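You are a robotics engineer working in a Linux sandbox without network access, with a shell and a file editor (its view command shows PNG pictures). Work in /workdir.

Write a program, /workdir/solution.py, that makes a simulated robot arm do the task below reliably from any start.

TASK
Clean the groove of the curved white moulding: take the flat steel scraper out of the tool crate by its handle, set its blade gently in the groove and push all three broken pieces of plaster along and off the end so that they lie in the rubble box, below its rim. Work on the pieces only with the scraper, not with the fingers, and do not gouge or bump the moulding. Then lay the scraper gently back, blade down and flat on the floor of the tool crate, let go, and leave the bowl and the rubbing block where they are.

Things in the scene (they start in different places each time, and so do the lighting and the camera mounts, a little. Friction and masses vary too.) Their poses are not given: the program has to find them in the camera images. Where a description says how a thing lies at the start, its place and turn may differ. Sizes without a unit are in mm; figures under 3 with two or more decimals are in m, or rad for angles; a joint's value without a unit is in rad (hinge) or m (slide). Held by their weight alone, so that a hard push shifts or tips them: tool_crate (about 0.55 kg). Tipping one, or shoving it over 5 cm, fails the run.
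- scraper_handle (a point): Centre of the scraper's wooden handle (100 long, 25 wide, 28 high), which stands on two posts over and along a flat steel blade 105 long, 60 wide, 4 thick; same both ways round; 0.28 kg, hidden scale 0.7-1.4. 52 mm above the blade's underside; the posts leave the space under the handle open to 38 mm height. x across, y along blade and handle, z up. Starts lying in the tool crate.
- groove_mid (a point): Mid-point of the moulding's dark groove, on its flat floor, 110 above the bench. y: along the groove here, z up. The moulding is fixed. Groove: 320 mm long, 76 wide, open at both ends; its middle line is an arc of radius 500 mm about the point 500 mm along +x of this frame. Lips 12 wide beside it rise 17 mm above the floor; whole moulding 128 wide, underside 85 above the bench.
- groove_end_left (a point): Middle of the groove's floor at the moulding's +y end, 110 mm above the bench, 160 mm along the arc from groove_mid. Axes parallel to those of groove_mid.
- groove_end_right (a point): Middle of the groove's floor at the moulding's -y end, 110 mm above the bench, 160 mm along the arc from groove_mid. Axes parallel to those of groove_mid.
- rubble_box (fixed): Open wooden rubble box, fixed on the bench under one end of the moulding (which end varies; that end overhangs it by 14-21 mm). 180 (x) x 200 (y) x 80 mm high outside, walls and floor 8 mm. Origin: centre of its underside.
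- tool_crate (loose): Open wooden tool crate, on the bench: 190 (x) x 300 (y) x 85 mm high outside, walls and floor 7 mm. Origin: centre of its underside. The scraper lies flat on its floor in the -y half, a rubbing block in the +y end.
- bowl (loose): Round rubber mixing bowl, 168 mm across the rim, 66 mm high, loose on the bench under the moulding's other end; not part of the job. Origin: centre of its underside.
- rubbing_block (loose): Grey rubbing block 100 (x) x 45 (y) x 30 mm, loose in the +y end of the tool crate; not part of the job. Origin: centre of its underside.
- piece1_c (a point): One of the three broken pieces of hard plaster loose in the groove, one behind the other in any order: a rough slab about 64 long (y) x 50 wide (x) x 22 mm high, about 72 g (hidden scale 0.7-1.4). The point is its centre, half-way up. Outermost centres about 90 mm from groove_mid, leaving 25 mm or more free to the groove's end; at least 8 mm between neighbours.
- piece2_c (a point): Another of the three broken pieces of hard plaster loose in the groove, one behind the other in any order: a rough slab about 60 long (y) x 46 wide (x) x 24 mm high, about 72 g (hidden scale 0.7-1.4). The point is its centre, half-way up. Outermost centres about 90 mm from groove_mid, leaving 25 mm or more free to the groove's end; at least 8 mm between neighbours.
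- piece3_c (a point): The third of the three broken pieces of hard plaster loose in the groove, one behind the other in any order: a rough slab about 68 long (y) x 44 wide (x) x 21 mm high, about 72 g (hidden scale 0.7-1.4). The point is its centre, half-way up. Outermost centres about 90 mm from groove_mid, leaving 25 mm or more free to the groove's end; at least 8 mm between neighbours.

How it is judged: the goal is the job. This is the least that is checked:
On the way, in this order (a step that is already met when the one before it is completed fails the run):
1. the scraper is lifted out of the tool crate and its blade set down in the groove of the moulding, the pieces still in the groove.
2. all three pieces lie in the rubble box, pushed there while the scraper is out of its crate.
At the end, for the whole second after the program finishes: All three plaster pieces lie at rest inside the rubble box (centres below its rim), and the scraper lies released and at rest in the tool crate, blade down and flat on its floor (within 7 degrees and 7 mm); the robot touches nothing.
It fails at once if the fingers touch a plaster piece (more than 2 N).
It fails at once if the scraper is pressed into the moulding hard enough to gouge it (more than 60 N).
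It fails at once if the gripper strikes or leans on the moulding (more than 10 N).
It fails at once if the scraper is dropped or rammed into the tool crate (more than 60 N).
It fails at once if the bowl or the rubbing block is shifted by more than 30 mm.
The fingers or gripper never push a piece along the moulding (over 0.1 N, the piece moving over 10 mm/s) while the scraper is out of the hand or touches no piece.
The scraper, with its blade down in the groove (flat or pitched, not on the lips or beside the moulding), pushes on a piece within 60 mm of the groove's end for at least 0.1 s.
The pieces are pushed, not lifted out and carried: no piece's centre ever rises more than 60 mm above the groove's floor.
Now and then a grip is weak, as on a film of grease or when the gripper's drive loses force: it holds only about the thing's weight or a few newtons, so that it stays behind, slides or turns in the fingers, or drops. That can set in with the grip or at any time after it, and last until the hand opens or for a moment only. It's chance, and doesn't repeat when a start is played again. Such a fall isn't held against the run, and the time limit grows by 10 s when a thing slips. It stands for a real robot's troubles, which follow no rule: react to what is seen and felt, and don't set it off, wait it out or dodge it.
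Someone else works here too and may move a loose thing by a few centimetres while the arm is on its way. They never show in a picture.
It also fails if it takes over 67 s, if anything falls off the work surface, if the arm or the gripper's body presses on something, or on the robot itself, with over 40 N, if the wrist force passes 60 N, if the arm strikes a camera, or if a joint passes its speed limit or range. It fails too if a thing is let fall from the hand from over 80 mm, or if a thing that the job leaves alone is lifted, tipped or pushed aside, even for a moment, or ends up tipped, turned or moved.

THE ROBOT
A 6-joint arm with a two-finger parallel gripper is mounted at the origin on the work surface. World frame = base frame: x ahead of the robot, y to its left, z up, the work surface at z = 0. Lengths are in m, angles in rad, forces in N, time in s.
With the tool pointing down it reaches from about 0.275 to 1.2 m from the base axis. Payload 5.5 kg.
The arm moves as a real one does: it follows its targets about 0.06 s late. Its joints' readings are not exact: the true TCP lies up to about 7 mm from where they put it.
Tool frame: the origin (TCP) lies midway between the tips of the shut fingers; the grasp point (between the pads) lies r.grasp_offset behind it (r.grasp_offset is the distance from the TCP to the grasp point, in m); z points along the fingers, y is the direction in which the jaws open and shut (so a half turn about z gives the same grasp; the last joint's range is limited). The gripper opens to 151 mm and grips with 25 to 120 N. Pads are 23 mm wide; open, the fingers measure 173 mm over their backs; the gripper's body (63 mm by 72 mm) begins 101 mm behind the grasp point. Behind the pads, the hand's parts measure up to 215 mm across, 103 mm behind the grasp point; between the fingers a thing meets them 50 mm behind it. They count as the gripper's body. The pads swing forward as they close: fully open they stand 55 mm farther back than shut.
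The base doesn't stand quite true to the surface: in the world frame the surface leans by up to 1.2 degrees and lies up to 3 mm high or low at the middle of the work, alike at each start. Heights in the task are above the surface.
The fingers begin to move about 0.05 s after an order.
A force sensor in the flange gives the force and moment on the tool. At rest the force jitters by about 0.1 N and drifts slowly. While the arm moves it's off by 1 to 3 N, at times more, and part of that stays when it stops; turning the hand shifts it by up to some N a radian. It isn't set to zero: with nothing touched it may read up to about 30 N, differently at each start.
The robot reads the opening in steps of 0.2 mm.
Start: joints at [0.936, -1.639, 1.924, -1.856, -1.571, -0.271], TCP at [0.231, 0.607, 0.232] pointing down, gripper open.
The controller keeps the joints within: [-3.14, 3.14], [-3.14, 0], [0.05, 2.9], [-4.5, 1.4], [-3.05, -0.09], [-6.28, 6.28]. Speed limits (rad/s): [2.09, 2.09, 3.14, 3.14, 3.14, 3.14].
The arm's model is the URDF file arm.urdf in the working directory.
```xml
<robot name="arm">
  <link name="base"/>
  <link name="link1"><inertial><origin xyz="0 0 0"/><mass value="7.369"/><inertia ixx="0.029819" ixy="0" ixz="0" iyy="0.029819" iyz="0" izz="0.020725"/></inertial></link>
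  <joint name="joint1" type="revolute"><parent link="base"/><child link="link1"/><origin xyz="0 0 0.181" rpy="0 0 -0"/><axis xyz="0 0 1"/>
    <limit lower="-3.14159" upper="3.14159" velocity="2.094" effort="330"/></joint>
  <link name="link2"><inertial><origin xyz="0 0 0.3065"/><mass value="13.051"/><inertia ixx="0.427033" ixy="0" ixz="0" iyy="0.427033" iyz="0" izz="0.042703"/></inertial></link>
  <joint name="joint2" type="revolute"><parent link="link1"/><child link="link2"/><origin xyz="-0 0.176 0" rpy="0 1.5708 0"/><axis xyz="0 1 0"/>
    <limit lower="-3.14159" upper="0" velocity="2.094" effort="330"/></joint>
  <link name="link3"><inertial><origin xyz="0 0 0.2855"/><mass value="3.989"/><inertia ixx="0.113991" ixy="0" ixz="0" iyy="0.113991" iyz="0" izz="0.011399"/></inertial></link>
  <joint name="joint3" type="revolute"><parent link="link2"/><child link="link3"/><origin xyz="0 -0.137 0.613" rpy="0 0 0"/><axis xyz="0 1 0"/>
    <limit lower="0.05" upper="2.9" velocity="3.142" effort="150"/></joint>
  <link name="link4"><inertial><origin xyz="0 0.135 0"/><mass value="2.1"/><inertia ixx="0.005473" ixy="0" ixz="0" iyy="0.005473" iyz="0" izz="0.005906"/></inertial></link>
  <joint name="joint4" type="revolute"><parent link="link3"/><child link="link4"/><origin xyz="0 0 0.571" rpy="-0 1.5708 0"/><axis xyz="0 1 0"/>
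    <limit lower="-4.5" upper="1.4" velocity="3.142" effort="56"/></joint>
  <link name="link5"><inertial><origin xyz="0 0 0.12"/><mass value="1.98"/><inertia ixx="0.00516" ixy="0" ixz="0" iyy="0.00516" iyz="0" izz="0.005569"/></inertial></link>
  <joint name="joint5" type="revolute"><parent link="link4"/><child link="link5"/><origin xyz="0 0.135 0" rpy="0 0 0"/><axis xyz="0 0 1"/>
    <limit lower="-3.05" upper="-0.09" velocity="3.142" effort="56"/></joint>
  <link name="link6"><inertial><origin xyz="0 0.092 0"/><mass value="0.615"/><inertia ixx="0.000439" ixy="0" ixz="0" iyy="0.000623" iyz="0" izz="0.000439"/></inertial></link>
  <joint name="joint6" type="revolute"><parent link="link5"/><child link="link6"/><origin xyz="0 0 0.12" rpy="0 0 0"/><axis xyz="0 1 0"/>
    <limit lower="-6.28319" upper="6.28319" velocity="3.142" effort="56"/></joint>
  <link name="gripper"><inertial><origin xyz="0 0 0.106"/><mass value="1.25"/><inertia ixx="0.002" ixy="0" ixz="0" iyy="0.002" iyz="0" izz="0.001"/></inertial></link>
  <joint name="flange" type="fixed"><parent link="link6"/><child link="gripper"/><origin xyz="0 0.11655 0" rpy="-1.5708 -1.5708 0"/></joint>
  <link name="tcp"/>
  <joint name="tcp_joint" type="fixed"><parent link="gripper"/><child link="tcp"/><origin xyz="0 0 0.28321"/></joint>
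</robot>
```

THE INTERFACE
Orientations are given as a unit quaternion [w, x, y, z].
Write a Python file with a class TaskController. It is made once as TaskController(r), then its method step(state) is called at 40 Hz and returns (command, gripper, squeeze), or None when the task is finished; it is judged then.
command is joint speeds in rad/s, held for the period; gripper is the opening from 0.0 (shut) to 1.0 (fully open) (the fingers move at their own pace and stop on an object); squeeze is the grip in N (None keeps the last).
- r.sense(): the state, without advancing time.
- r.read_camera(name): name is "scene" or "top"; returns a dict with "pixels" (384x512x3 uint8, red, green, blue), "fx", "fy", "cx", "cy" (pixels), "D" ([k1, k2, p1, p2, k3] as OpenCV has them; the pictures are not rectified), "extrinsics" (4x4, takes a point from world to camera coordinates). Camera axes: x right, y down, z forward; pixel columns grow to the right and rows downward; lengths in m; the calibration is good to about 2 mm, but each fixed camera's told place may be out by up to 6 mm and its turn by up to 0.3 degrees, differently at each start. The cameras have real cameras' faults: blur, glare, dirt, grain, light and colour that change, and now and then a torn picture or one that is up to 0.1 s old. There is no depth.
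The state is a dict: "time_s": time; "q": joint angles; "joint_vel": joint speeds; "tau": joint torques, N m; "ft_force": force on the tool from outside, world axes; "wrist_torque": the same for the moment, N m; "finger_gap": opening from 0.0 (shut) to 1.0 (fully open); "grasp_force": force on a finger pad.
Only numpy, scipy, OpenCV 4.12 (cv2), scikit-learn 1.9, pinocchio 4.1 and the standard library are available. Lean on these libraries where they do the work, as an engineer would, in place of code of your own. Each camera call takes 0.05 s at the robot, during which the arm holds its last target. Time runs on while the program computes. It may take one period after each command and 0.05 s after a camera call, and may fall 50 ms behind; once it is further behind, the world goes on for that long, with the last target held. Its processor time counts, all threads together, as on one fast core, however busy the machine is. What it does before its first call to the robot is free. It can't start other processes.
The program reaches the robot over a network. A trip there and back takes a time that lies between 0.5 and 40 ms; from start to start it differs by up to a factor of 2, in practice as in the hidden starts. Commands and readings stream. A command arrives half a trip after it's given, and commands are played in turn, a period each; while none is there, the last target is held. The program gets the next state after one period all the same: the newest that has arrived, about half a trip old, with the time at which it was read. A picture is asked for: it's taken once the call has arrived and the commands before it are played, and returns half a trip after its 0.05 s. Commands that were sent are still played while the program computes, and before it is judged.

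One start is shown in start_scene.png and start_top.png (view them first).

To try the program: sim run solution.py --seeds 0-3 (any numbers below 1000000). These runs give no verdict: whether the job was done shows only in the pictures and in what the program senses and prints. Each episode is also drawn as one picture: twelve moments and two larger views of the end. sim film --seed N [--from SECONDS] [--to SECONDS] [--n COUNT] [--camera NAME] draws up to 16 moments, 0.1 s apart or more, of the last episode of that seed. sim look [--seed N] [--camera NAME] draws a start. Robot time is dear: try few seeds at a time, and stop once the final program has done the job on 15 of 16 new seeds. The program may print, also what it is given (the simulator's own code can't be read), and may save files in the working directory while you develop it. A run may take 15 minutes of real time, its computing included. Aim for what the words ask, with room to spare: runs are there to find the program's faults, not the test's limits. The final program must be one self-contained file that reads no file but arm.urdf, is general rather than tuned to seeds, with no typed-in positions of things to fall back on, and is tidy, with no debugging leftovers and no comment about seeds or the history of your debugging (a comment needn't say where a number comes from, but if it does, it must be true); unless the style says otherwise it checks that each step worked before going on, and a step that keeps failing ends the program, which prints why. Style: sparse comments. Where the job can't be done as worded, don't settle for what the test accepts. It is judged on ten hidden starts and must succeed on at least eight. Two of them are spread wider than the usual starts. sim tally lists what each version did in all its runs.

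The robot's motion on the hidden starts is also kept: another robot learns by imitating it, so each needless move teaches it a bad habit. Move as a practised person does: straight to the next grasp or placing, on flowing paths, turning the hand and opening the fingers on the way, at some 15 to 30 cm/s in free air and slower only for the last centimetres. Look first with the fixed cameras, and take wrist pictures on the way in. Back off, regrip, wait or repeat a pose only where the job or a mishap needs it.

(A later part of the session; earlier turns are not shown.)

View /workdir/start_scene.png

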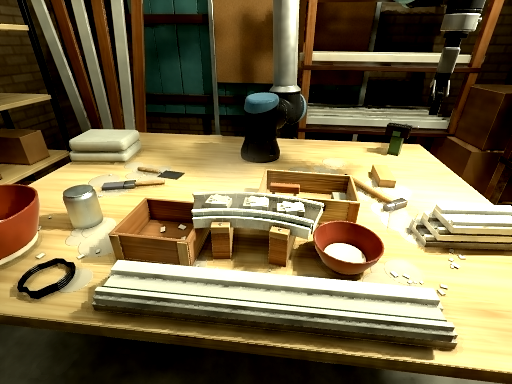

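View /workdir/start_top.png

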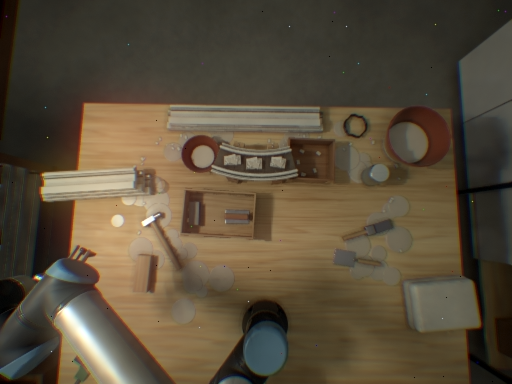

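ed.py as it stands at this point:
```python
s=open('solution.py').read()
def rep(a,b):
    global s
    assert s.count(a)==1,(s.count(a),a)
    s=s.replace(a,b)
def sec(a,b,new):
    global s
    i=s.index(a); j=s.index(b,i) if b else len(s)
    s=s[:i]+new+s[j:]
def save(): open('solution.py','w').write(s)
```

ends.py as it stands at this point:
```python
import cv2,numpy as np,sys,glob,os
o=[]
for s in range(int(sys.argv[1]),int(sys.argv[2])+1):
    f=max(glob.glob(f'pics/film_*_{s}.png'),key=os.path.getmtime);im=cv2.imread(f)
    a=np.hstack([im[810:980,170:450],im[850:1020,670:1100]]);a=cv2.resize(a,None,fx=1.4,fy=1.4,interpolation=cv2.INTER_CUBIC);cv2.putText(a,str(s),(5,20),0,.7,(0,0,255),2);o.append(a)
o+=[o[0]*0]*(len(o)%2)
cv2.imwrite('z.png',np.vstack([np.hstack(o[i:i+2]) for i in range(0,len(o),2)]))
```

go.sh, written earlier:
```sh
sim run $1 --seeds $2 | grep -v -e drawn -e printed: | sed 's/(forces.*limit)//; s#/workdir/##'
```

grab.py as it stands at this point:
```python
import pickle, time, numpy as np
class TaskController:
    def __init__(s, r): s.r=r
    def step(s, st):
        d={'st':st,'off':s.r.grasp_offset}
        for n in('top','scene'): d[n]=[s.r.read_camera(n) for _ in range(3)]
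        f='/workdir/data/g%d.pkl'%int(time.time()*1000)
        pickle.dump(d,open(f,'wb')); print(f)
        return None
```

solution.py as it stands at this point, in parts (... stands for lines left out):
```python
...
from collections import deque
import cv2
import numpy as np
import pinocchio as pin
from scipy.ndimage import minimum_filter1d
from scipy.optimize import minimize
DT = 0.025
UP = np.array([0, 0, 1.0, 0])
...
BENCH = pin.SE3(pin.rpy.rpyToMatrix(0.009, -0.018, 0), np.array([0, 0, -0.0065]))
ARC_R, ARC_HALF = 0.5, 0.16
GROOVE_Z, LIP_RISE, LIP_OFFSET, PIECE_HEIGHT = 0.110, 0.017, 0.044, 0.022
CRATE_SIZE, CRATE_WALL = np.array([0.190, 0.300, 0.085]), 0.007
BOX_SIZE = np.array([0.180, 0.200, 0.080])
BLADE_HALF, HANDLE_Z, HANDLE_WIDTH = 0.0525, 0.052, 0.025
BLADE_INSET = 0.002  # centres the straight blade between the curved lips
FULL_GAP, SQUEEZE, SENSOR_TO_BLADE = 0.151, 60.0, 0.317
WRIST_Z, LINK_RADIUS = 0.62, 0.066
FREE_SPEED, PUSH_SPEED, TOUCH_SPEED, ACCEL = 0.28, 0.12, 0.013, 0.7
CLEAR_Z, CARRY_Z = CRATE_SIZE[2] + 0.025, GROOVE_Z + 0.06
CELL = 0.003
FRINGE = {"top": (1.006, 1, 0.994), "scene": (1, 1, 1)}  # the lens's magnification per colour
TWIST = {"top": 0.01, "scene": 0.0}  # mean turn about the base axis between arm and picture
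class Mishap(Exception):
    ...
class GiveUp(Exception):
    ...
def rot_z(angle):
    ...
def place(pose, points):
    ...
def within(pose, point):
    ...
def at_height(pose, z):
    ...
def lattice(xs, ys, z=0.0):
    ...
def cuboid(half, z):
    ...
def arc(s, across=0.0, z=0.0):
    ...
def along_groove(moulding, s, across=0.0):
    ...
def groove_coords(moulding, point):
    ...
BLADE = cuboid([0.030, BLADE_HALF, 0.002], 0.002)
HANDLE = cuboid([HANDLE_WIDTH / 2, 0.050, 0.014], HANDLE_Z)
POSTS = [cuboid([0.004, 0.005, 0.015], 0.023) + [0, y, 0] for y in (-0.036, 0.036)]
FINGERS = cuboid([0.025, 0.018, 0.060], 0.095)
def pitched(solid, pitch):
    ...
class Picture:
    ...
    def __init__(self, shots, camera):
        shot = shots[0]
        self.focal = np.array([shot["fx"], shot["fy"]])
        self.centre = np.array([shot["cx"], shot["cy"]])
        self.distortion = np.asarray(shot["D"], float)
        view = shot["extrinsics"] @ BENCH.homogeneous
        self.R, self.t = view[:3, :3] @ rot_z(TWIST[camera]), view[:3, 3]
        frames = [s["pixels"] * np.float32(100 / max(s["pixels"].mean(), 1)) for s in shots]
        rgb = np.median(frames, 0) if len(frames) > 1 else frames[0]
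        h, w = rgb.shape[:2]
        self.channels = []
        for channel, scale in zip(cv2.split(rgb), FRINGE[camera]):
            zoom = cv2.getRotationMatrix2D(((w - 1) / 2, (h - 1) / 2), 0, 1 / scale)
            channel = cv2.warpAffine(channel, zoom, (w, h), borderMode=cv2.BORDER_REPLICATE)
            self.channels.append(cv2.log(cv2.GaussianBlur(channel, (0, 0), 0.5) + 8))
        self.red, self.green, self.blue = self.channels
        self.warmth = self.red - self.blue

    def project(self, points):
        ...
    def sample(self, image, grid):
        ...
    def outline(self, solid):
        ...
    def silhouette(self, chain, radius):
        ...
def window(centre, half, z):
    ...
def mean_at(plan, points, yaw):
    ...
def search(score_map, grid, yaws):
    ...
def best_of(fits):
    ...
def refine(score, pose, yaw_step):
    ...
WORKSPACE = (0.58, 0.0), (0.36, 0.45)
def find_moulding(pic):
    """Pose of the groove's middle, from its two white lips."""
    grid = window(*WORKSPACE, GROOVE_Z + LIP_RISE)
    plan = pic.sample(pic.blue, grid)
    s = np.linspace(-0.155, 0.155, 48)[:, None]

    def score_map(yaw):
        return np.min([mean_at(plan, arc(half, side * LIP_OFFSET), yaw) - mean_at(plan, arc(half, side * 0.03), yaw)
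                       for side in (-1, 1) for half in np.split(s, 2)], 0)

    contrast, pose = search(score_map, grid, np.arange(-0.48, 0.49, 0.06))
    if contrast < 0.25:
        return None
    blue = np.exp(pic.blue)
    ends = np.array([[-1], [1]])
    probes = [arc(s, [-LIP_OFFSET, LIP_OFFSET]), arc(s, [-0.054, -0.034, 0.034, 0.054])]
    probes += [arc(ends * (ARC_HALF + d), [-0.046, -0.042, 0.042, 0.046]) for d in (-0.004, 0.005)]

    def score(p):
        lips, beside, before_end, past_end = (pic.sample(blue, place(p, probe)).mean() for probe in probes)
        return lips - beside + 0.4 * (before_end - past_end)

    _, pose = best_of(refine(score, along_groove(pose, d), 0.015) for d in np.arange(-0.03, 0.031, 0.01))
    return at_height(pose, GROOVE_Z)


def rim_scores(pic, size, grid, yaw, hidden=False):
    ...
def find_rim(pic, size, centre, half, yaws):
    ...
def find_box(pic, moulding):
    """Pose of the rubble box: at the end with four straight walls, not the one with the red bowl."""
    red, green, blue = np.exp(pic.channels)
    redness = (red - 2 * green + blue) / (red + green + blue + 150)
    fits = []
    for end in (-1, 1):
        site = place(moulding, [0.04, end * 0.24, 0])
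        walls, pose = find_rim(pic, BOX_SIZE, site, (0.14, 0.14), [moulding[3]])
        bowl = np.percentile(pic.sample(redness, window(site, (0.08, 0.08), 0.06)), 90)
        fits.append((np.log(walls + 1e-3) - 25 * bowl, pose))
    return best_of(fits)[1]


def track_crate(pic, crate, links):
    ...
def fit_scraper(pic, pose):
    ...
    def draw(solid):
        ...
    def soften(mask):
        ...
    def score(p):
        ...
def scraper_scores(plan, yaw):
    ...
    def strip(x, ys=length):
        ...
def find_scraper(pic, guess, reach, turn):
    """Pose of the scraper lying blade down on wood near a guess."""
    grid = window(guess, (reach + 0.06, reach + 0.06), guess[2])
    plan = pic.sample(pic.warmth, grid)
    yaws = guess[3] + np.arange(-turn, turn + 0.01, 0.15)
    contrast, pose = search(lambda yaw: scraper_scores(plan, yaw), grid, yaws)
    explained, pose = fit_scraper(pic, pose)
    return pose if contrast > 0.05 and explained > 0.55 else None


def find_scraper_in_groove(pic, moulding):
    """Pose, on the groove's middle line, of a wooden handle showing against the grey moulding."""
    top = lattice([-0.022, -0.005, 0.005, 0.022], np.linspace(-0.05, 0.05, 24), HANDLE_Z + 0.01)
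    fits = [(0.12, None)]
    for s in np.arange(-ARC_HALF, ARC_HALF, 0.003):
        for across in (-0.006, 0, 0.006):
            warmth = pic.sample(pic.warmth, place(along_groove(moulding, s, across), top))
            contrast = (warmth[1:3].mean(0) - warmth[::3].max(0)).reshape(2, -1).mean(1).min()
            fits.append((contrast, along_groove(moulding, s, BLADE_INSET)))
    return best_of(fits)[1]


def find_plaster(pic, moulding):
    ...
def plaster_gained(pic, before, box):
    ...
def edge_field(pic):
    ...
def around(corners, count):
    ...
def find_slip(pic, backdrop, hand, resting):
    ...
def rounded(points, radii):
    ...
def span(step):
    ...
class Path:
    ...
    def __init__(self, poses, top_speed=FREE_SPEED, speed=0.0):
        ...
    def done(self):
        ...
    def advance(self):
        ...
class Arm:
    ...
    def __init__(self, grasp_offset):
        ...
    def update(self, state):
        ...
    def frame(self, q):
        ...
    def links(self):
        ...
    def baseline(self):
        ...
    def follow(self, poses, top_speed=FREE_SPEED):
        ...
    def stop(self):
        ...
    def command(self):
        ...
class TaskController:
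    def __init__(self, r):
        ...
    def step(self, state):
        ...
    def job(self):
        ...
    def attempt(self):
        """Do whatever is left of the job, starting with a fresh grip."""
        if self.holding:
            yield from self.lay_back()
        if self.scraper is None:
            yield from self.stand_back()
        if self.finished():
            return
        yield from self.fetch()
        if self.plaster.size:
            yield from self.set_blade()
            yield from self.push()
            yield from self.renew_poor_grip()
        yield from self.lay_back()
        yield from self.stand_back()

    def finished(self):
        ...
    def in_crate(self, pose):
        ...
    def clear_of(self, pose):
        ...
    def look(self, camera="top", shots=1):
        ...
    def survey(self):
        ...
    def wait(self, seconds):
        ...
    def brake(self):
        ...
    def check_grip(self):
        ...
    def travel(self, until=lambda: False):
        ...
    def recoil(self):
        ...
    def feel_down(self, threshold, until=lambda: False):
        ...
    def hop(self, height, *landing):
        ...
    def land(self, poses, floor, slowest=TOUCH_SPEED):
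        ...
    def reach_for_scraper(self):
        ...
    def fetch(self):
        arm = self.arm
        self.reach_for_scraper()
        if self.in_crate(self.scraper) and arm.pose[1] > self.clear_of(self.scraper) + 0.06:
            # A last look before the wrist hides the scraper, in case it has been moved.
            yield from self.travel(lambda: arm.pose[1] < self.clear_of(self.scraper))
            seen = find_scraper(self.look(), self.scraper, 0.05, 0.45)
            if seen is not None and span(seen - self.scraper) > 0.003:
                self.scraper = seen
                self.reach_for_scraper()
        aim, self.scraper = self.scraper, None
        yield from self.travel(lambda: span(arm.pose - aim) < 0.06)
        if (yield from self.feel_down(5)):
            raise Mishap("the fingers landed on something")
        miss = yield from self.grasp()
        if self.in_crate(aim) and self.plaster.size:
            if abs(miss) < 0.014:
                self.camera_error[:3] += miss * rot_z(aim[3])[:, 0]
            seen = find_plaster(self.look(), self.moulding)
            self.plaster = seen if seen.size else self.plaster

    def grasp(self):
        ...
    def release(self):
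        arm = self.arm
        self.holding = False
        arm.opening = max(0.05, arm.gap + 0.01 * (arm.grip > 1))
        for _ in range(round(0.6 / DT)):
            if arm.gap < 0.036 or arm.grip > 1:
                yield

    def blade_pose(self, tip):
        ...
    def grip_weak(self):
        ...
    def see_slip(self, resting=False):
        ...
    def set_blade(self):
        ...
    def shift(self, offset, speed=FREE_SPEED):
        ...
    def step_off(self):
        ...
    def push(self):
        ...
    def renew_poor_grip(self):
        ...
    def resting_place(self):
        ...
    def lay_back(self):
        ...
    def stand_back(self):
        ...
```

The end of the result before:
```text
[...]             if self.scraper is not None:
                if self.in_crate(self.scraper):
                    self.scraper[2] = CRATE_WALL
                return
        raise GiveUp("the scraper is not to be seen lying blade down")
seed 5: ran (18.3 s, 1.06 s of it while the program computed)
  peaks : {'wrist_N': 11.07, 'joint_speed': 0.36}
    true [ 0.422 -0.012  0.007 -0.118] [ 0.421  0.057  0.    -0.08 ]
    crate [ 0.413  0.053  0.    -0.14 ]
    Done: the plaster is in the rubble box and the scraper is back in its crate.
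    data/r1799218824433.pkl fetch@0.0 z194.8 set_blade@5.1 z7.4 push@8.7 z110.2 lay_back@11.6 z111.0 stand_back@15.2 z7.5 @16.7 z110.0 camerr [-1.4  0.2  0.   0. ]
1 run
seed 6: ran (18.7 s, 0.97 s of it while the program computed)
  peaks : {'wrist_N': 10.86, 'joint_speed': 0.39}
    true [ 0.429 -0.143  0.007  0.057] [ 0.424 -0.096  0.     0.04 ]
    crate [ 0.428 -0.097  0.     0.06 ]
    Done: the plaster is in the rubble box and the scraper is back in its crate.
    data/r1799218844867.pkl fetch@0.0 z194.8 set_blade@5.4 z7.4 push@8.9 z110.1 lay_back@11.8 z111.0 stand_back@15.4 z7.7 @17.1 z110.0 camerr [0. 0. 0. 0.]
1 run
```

```bash
cd /workdir; python3 - <<'E'
from ed import *
rep('''            seen = find_plaster(self.look(), self.moulding)
            self.plaster = seen if seen.size else self.plaster
''','''            self.plaster = np.union1d(self.plaster, find_plaster(self.look(), self.moulding))
''')
rep('''        arm.opening = max(0.05, arm.gap + 0.01 * (arm.grip > 1))
        for _ in range(round(0.6 / DT)):
            if arm.gap < 0.036 or arm.grip > 1:
                yield
''','''        if not arm.opening:
            arm.opening = max(0.05, arm.gap + 0.01)
        for _ in range(round(0.6 / DT)):
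            if arm.gap > HANDLE_WIDTH + 0.011 and arm.grip < 1:
                break
            yield
''')
save()
E
sh go.sh solution.py 100-107; python3 ends.py 100 107
```

View /workdir/z.png

```text
seed 100: ran (17.97 s, 0.97 s of it while the program computed)
  peaks : {'wrist_N': 13.85, 'joint_speed': 0.34}
    Done: the plaster is in the rubble box and the scraper is back in its crate.
seed 101: ran (17.75 s, 0.91 s of it while the program computed)
  peaks : {'wrist_N': 10.2, 'joint_speed': 0.33}
    Done: the plaster is in the rubble box and the scraper is back in its crate.
seed 102: ran (18.54 s, 0.94 s of it while the program computed)
  peaks : {'wrist_N': 12.07, 'joint_speed': 0.37}
    Done: the plaster is in the rubble box and the scraper is back in its crate.
seed 103: ran (18.35 s, 0.95 s of it while the program computed)
  peaks : {'wrist_N': 10.69, 'joint_speed': 0.37}
    Done: the plaster is in the rubble box and the scraper is back in its crate.
seed 104: ran (17.67 s, 0.98 s of it while the program computed)
  peaks : {'wrist_N': 12.14, 'joint_speed': 0.34}
    Done: the plaster is in the rubble box and the scraper is back in its crate.
seed 105: ran (19.72 s, 1.07 s of it while the program computed)
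  peaks : {'wrist_N': 11.34, 'joint_speed': 0.42}
    Done: the plaster is in the rubble box and the scraper is back in its crate.
seed 106: ran (4.28 s, 2.46 s of it while the program computed)
  peaks : {'wrist_N': 0.05, 'joint_speed': 0.0}
    Giving up: the moulding, the plaster or the scraper cannot be seen.
seed 107: ran (17.84 s, 1.0 s of it while the program computed)
  peaks : {'wrist_N': 13.01, 'joint_speed': 0.33}
    Done: the plaster is in the rubble box and the scraper is back in its crate.
8 run
Traceback (most recent call last):
  File "/workdir/ends.py", line 4, in <module>
    f=max(glob.glob(f'pics/film_*_{s}.png'),key=os.path.getmtime);im=cv2.imread(f)
ValueError: max() iterable argument is empty
```

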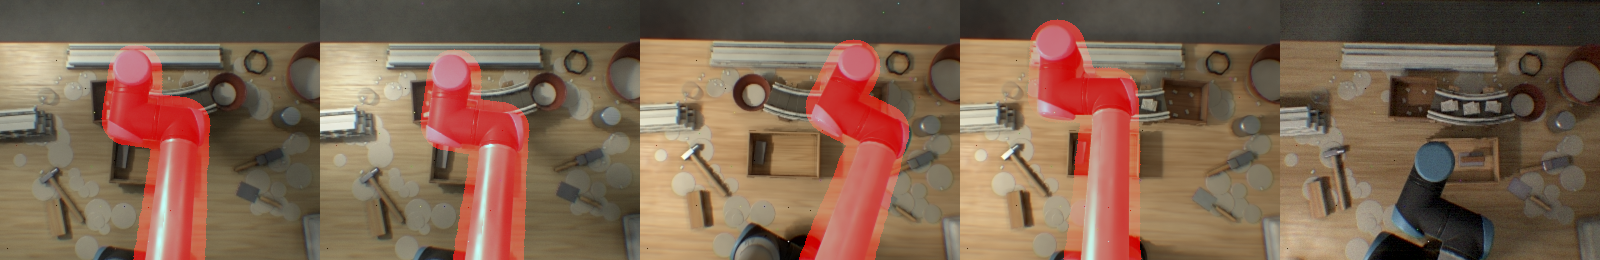

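```bash
cd /workdir; sed -i "s/for _ in range(3)\]/for _ in range(3 if n=='top' else 1)]/" grab.py; sim run grab.py --seeds 106-106 >/dev/null; sim run grab.py --seeds 200-259 | tail -1
cat > t11.py <<'E'
import glob,pickle,time
src=open('solution.py').read().replace("    return pose if contrast >","    N.extend([contrast,explained]);PP.append(pose)\n    return pose if contrast >").replace("    if contrast < ","    N.append(contrast)\n    if contrast < ").replace("        fits.append((np.log(walls","        N.extend([walls,bowl])\n        fits.append((np.log(walls")
exec(src);np.set_printoptions(precision=2,suppress=True,linewidth=200);cv2.setNumThreads(1);o=[];T=[]
for i,f in enumerate(sorted(glob.glob('data/g*.pkl'))+sorted(glob.glob('data/s*.pkl'))):
    N=[];PP=[];p=Picture(pickle.load(open(f,'rb'))['top'],'top')
    m=find_moulding(p);cs,c=find_rim(p,CRATE_SIZE,*WORKSPACE,np.arange(-.32,.33,.04));s=find_scraper(p,c+UP*.007,.1,.9);bad=m is None or s is None;r=[]
    if m is not None:
        find_box(p,m);pl=find_plaster(p,m);r=np.array([pl.min(),pl.max(),len(pl)*.002])*1e3
        bad|=N[0]<.45 or N[1]<.15 or N[2]<.7 or abs(r[2]-190)>15 or abs(r[0]+121)>8 or abs(r[1]-121)>8 or (N[3]>N[5])==(N[4]>N[6]) or cs<.2
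    if bad:
        print(i,np.array(N),'%.2f'%cs,r,within(c,PP[0])*1e3)
        im=cv2.resize(np.clip(np.exp(np.dstack(p.channels[::-1])),0,255).astype('u1'),None,fx=2,fy=2,interpolation=cv2.INTER_CUBIC)
        for so in(place(PP[0],BLADE),place(c,cuboid([.095,.15,0],.085))): cv2.polylines(im,[np.int32(p.outline(so)*2+1)],True,(0,255,0),1)
        im=im[200:560,280:760].copy();cv2.putText(im,str(i),(5,20),0,.7,(0,0,255),2);o.append(im)
o=o[:16];o+=[np.zeros((360,480,3),'u1')]*(-len(o)%4 if o else 4);cv2.imwrite('z.png',np.vstack([np.hstack(o[i:i+4]) for i in range(0,len(o),4)]))
E
python3 t11.py; ls pics | tail -12
```

View /workdir/z.png

```text
60 run
0 [1.46 0.28 0.5  0.25 0.12 0.04 0.17] 0.54 [-116.  122.  190.] [  1.65 -62.41   7.  ]
23 [1.06 0.36 0.91 0.02 0.11 0.15 0.11] 0.28 [-120.  122.  188.] [-11.02 -48.05   7.  ]
48 [1.32 0.3  0.54 0.17 0.11 0.01 0.18] 0.58 [-122.  122.  188.] [-10.91 -59.17   7.  ]
51 [0.51 0.39 0.9  0.05 0.01 0.01 0.07] 0.32 [-124.  120.  172.] [ -9.99 -53.16   7.  ]
54 [0.88 0.37 0.83 0.11 0.02 0.02 0.05] 0.19 [-116.  118.  188.] [ -7.62 -59.7    7.  ]
55 [0.91 0.38 0.91 0.02 0.1  0.12 0.02] 0.18 [-126.  114.  190.] [ -5.93 -26.98   7.  ]
film_64_5.png
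film_65_6.png
film_73_100.png
film_73_101.png
film_73_102.png
film_73_103.png
film_73_104.png
film_73_105.png
film_73_107.png
look_1.png
look_2.png
part_0_14.png
```

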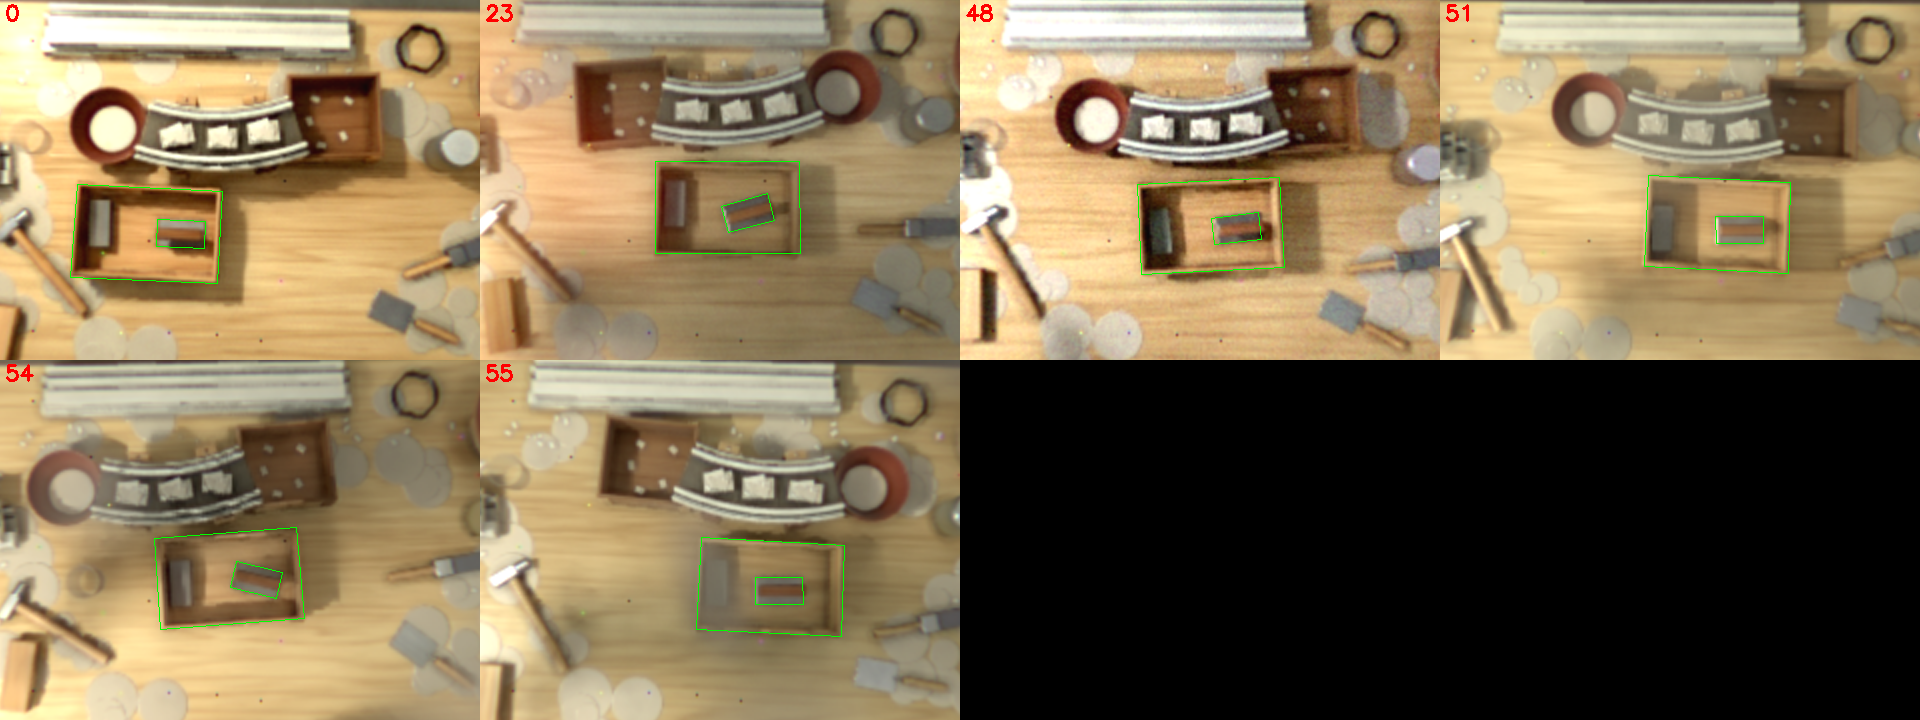

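```bash
cd /workdir; cat > t12.py <<'E'
import glob,pickle,sys
src=open('solution.py').read().replace("    return pose if contrast >","    return np.r_[contrast,explained,pose]\n    return pose if contrast >").replace("fits = [(0.12, None)]","fits = []").replace("BLADE_INSET)))\n    return best_of(fits)[1]","BLADE_INSET)))\n    return best_of(fits)[0]")
exec(src);np.set_printoptions(precision=2,suppress=True,linewidth=200);cv2.setNumThreads(1)
P=[Picture(pickle.load(open(f,'rb'))['top'][:1],'top') for f in sorted(glob.glob('data/[gs]*.pkl'))]
Ng=[]
for n in('436109','453679','495353','533770'):
    log,pics,info=pickle.load(open(glob.glob(f'data/i2/*{n}.pkl')[0],'rb'));sb=[q for q in pics if 'stand_back' in q[0]];sb=sb[-3:] if n=='533770' else sb[:3]
    Ng.append((Picture([q[4] for q in sb],'top'),info))
Ms=[find_moulding(p) for p in P[:25]];ref=None
for k in(0,15,30,60):
    for p in P+[n[0] for n in Ng]: p.warmth=np.log((np.exp(p.red)+k)/(np.exp(p.blue)+k))
    R=np.array([find_scraper(p,np.r_[.43,0,.007,0],.18,.45) for p in P]);ref=R if ref is None else ref
    print(k,'true',np.sort(R[:,0])[:4],np.sort(R[:,1])[:5],'shift',(R-ref)[:,2:4].mean(0)*1e3,np.abs(R-ref)[:,2:4].max(0)*1e3)
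    print('  false',*[find_scraper(p,g,r,1.5)[:2] for p,i in Ng for g,r in((i['crate']+UP*.007,.1),(np.r_[.55,-.15,0,0],.15))],'groove',np.array([find_scraper_in_groove(p,i['moulding']) for p,i in Ng]),max(find_scraper_in_groove(p,m) for p,m in zip(P,Ms)))
E
python3 t12.py
```

```text
0 true [0.18 0.21 0.22 0.24] [0.49 0.53 0.73 0.74 0.74] shift [0. 0.] [0. 0.]
  false [0.02 0.09] [0.09 0.19] [0.02 0.07] [0.02 0.12] [0.02 0.28] [0.04 0.25] [0.2  0.28] [0.04 0.02] groove [0.44 0.01 0.02 0.02] 0.031168109
15 true [0.16 0.19 0.22 0.23] [0.67 0.73 0.79 0.81 0.81] shift [ 0.03 -0.3 ] [0.49 2.2 ]
  false [0.01 0.29] [0.07 0.19] [0.02 0.04] [0.01 0.16] [0.02 0.17] [0.03 0.27] [0.09 0.26] [0.03 0.11] groove [0.4  0.01 0.02 0.01] 0.02657377
30 true [0.14 0.18 0.2  0.2 ] [0.74 0.76 0.82 0.83 0.85] shift [ 0.06 -0.46] [0.72 4.14]
  false [0.01 0.28] [0.05 0.2 ] [0.01 0.04] [0.01 0.22] [0.01 0.21] [0.02 0.26] [0.03 0.25] [0.03 0.09] groove [0.36 0.01 0.01 0.01] 0.022084871
60 true [0.11 0.15 0.15 0.16] [0.83 0.83 0.84 0.86 0.87] shift [ 0.07 -0.77] [0.93 4.13]
  false [0.01 0.22] [0.02 0.29] [0.   0.21] [0.01 0.21] [0.01 0.23] [0.02 0.28] [0.02 0.08] [0.02 0.2 ] groove [0.31 0.   0.01 0.01] 0.016452665
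```

```bash
cd /workdir; python3 - <<'E'
from ed import *
rep("        self.warmth = self.red - self.blue\n","        # Tells wood from steel; the offset keeps deep shadows from looking coloured.\n        self.warmth = np.log((np.exp(self.red) + 60) / (np.exp(self.blue) + 60))\n")
rep("contrast > 0.05 and explained > 0.55","contrast > 0.04 and explained > 0.55")
save()
E
sh go.sh solution.py 300-307; python3 ends.py 300 307
```

View /workdir/z.png

```text
seed 300: ran (17.82 s, 0.95 s of it while the program computed)
  peaks : {'wrist_N': 11.47, 'joint_speed': 0.33}
    Done: the plaster is in the rubble box and the scraper is back in its crate.
seed 301: ran (17.83 s, 0.99 s of it while the program computed)
  peaks : {'wrist_N': 10.86, 'joint_speed': 0.34}
    Done: the plaster is in the rubble box and the scraper is back in its crate.
seed 302: ran (18.26 s, 0.94 s of it while the program computed)
  peaks : {'wrist_N': 9.99, 'joint_speed': 0.37}
    Done: the plaster is in the rubble box and the scraper is back in its crate.
seed 303: ran (18.05 s, 0.95 s of it while the program computed)
  peaks : {'wrist_N': 10.98, 'joint_speed': 0.35}
    Done: the plaster is in the rubble box and the scraper is back in its crate.
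seed 304: ran (18.03 s, 0.99 s of it while the program computed)
  peaks : {'wrist_N': 9.2, 'joint_speed': 0.35}
    Done: the plaster is in the rubble box and the scraper is back in its crate.
seed 305: ran (18.22 s, 0.97 s of it while the program computed)
  peaks : {'wrist_N': 10.99, 'joint_speed': 0.35}
    Done: the plaster is in the rubble box and the scraper is back in its crate.
seed 306: ran (17.94 s, 0.97 s of it while the program computed)
  peaks : {'wrist_N': 10.68, 'joint_speed': 0.32}
    Done: the plaster is in the rubble box and the scraper is back in its crate.
seed 307: ran (17.9 s, 1.0 s of it while the program computed)
  peaks : {'wrist_N': 11.6, 'joint_speed': 0.34}
    Done: the plaster is in the rubble box and the scraper is back in its crate.
8 run
```

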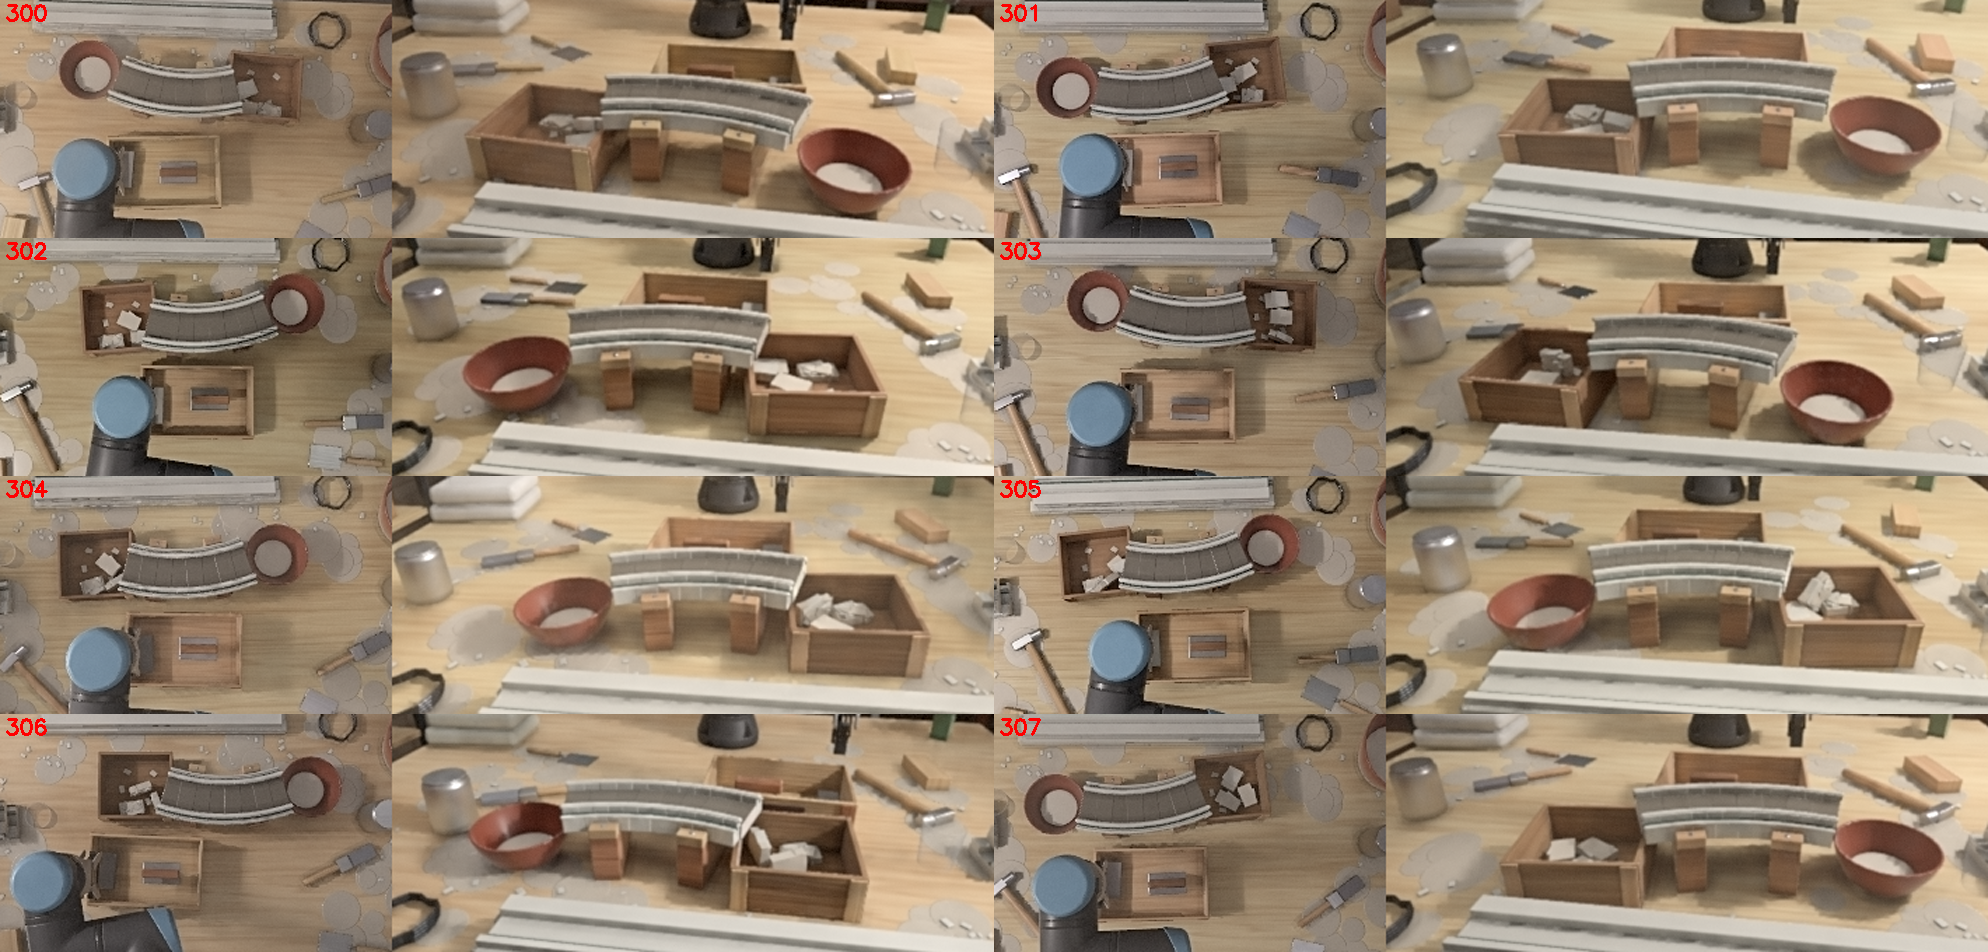

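```bash
cd /workdir; sh go.sh solution.py 308-315; python3 ends.py 308 315; python3 - <<'E'
import re
s=open('solution.py').read()
names=set(re.findall(r'def (\w+)',s))|set(re.findall(r'\b[A-Z][A-Z_]{1,}\b',s))
print('unused:',[n for n in names if len(re.findall(r'\b'+n+r'\b',s))<2],'lines',s.count('\n'))
E
grep -n '#' solution.py; sim tally | tail -8
```

View /workdir/z.png

```text
seed 308: ran (18.73 s, 0.99 s of it while the program computed)
  peaks : {'wrist_N': 13.28, 'joint_speed': 0.38}
    Done: the plaster is in the rubble box and the scraper is back in its crate.
seed 309: ran (18.61 s, 0.98 s of it while the program computed)
  peaks : {'wrist_N': 11.33, 'joint_speed': 0.37}
    Done: the plaster is in the rubble box and the scraper is back in its crate.
seed 310: ran (18.67 s, 0.99 s of it while the program computed)
  peaks : {'wrist_N': 11.39, 'joint_speed': 0.34}
    Done: the plaster is in the rubble box and the scraper is back in its crate.
seed 311: ran (18.01 s, 0.97 s of it while the program computed)
  peaks : {'wrist_N': 11.21, 'joint_speed': 0.33}
    Done: the plaster is in the rubble box and the scraper is back in its crate.
seed 312: ran (18.54 s, 1.09 s of it while the program computed)
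  peaks : {'wrist_N': 14.66, 'joint_speed': 0.37}
    Done: the plaster is in the rubble box and the scraper is back in its crate.
seed 313: ran (17.72 s, 0.97 s of it while the program computed)
  peaks : {'wrist_N': 10.65, 'joint_speed': 0.32}
    Done: the plaster is in the rubble box and the scraper is back in its crate.
seed 314: ran (18.02 s, 1.04 s of it while the program computed)
  peaks : {'wrist_N': 12.28, 'joint_speed': 0.35}
    Done: the plaster is in the rubble box and the scraper is back in its crate.
seed 315: ran (18.79 s, 0.95 s of it while the program computed)
  peaks : {'wrist_N': 13.24, 'joint_speed': 0.4}
    Done: the plaster is in the rubble box and the scraper is back in its crate.
8 run
unused: ['LOCAL_WORLD_ALIGNED', 'INTER_CUBIC', 'MORPH_OPEN', 'INTER_AREA', 'INTER_LINEAR'] lines 835
16:# The bench's fixed lean against the robot's base, measured by touch.
24:BLADE_INSET = 0.002  # centres the straight blade between the curved lips
32:FRINGE = {"top": (1.006, 1, 0.994), "scene": (1, 1, 1)}  # the lens's magnification per colour
33:TWIST = {"top": 0.01, "scene": 0.0}  # mean turn about the base axis between arm and picture
44:# Geometry
96:# Vision
117:        # Tells wood from steel; the offset keeps deep shadows from looking coloured.
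374:# Motion
483:# The job
639:            # A last look before the wrist hides the scraper, in case it has been moved.
760:            # The moments are far less noisy than the horizontal forces.
803:            # Make sure of an early contact before letting go.
version 15, inj.py: 1 runs, on seeds 4; peak wrist force 13 N, highest fall 44 mm, largest shift of a thing to be left alone 0 mm
version 16, inj.py: 1 runs, on seeds 5; peak wrist force 61 N, highest fall 37 mm, largest shift of a thing to be left alone 0 mm
version 17, inj.py: 1 runs, on seeds 6; peak wrist force 11 N, highest fall 43 mm, largest shift of a thing to be left alone 0 mm
version 18, inj.py: 1 runs, on seeds 5; peak wrist force 11 N, highest fall 37 mm, largest shift of a thing to be left alone 0 mm
version 19, inj.py: 1 runs, on seeds 6; peak wrist force 11 N, highest fall 37 mm, largest shift of a thing to be left alone 0 mm
version 20, solution.py: 8 runs, on seeds 100-107; peak wrist force 14 N, highest fall 46 mm, largest shift of a thing to be left alone 0 mm
version 21, grab.py: 61 runs, on seeds 106,200-259; peak wrist force 0 N, highest fall 0 mm, largest shift of a thing to be left alone 0 mm
version 22, solution.py as it stands: 16 runs, on seeds 300-315; peak wrist force 15 N, highest fall 48 mm, largest shift of a thing to be left alone 0 mm
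```

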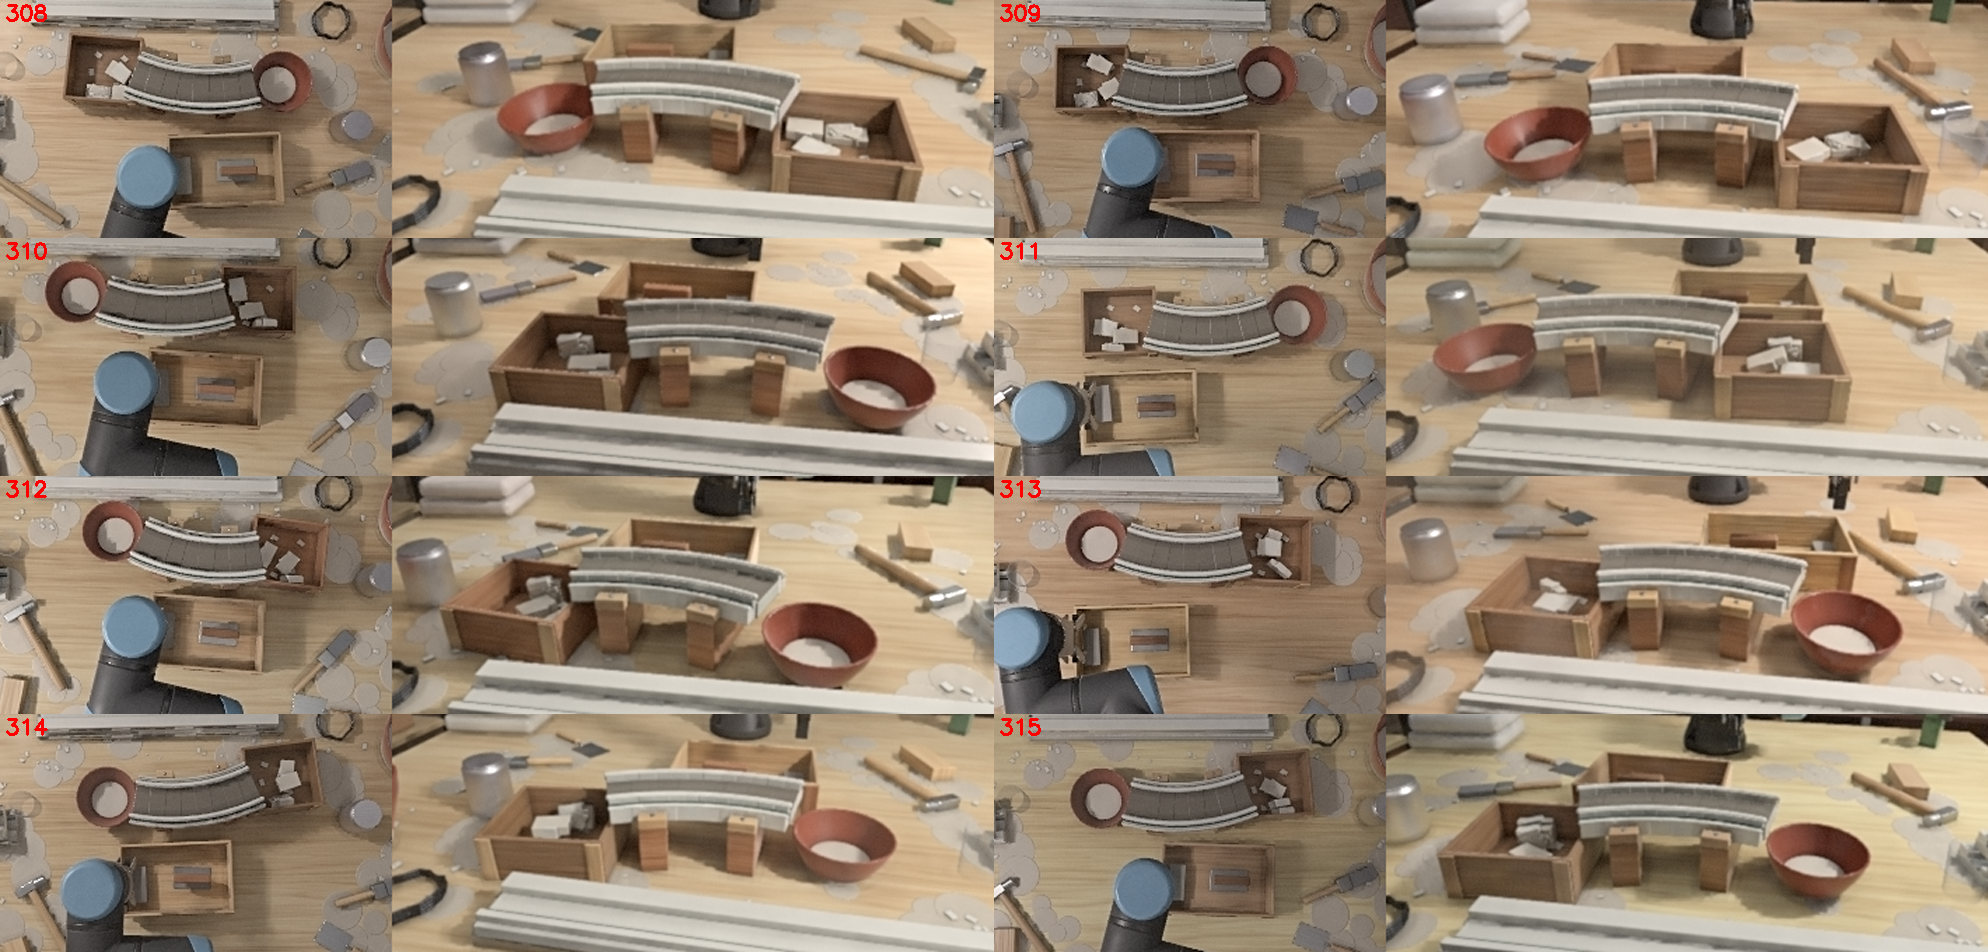

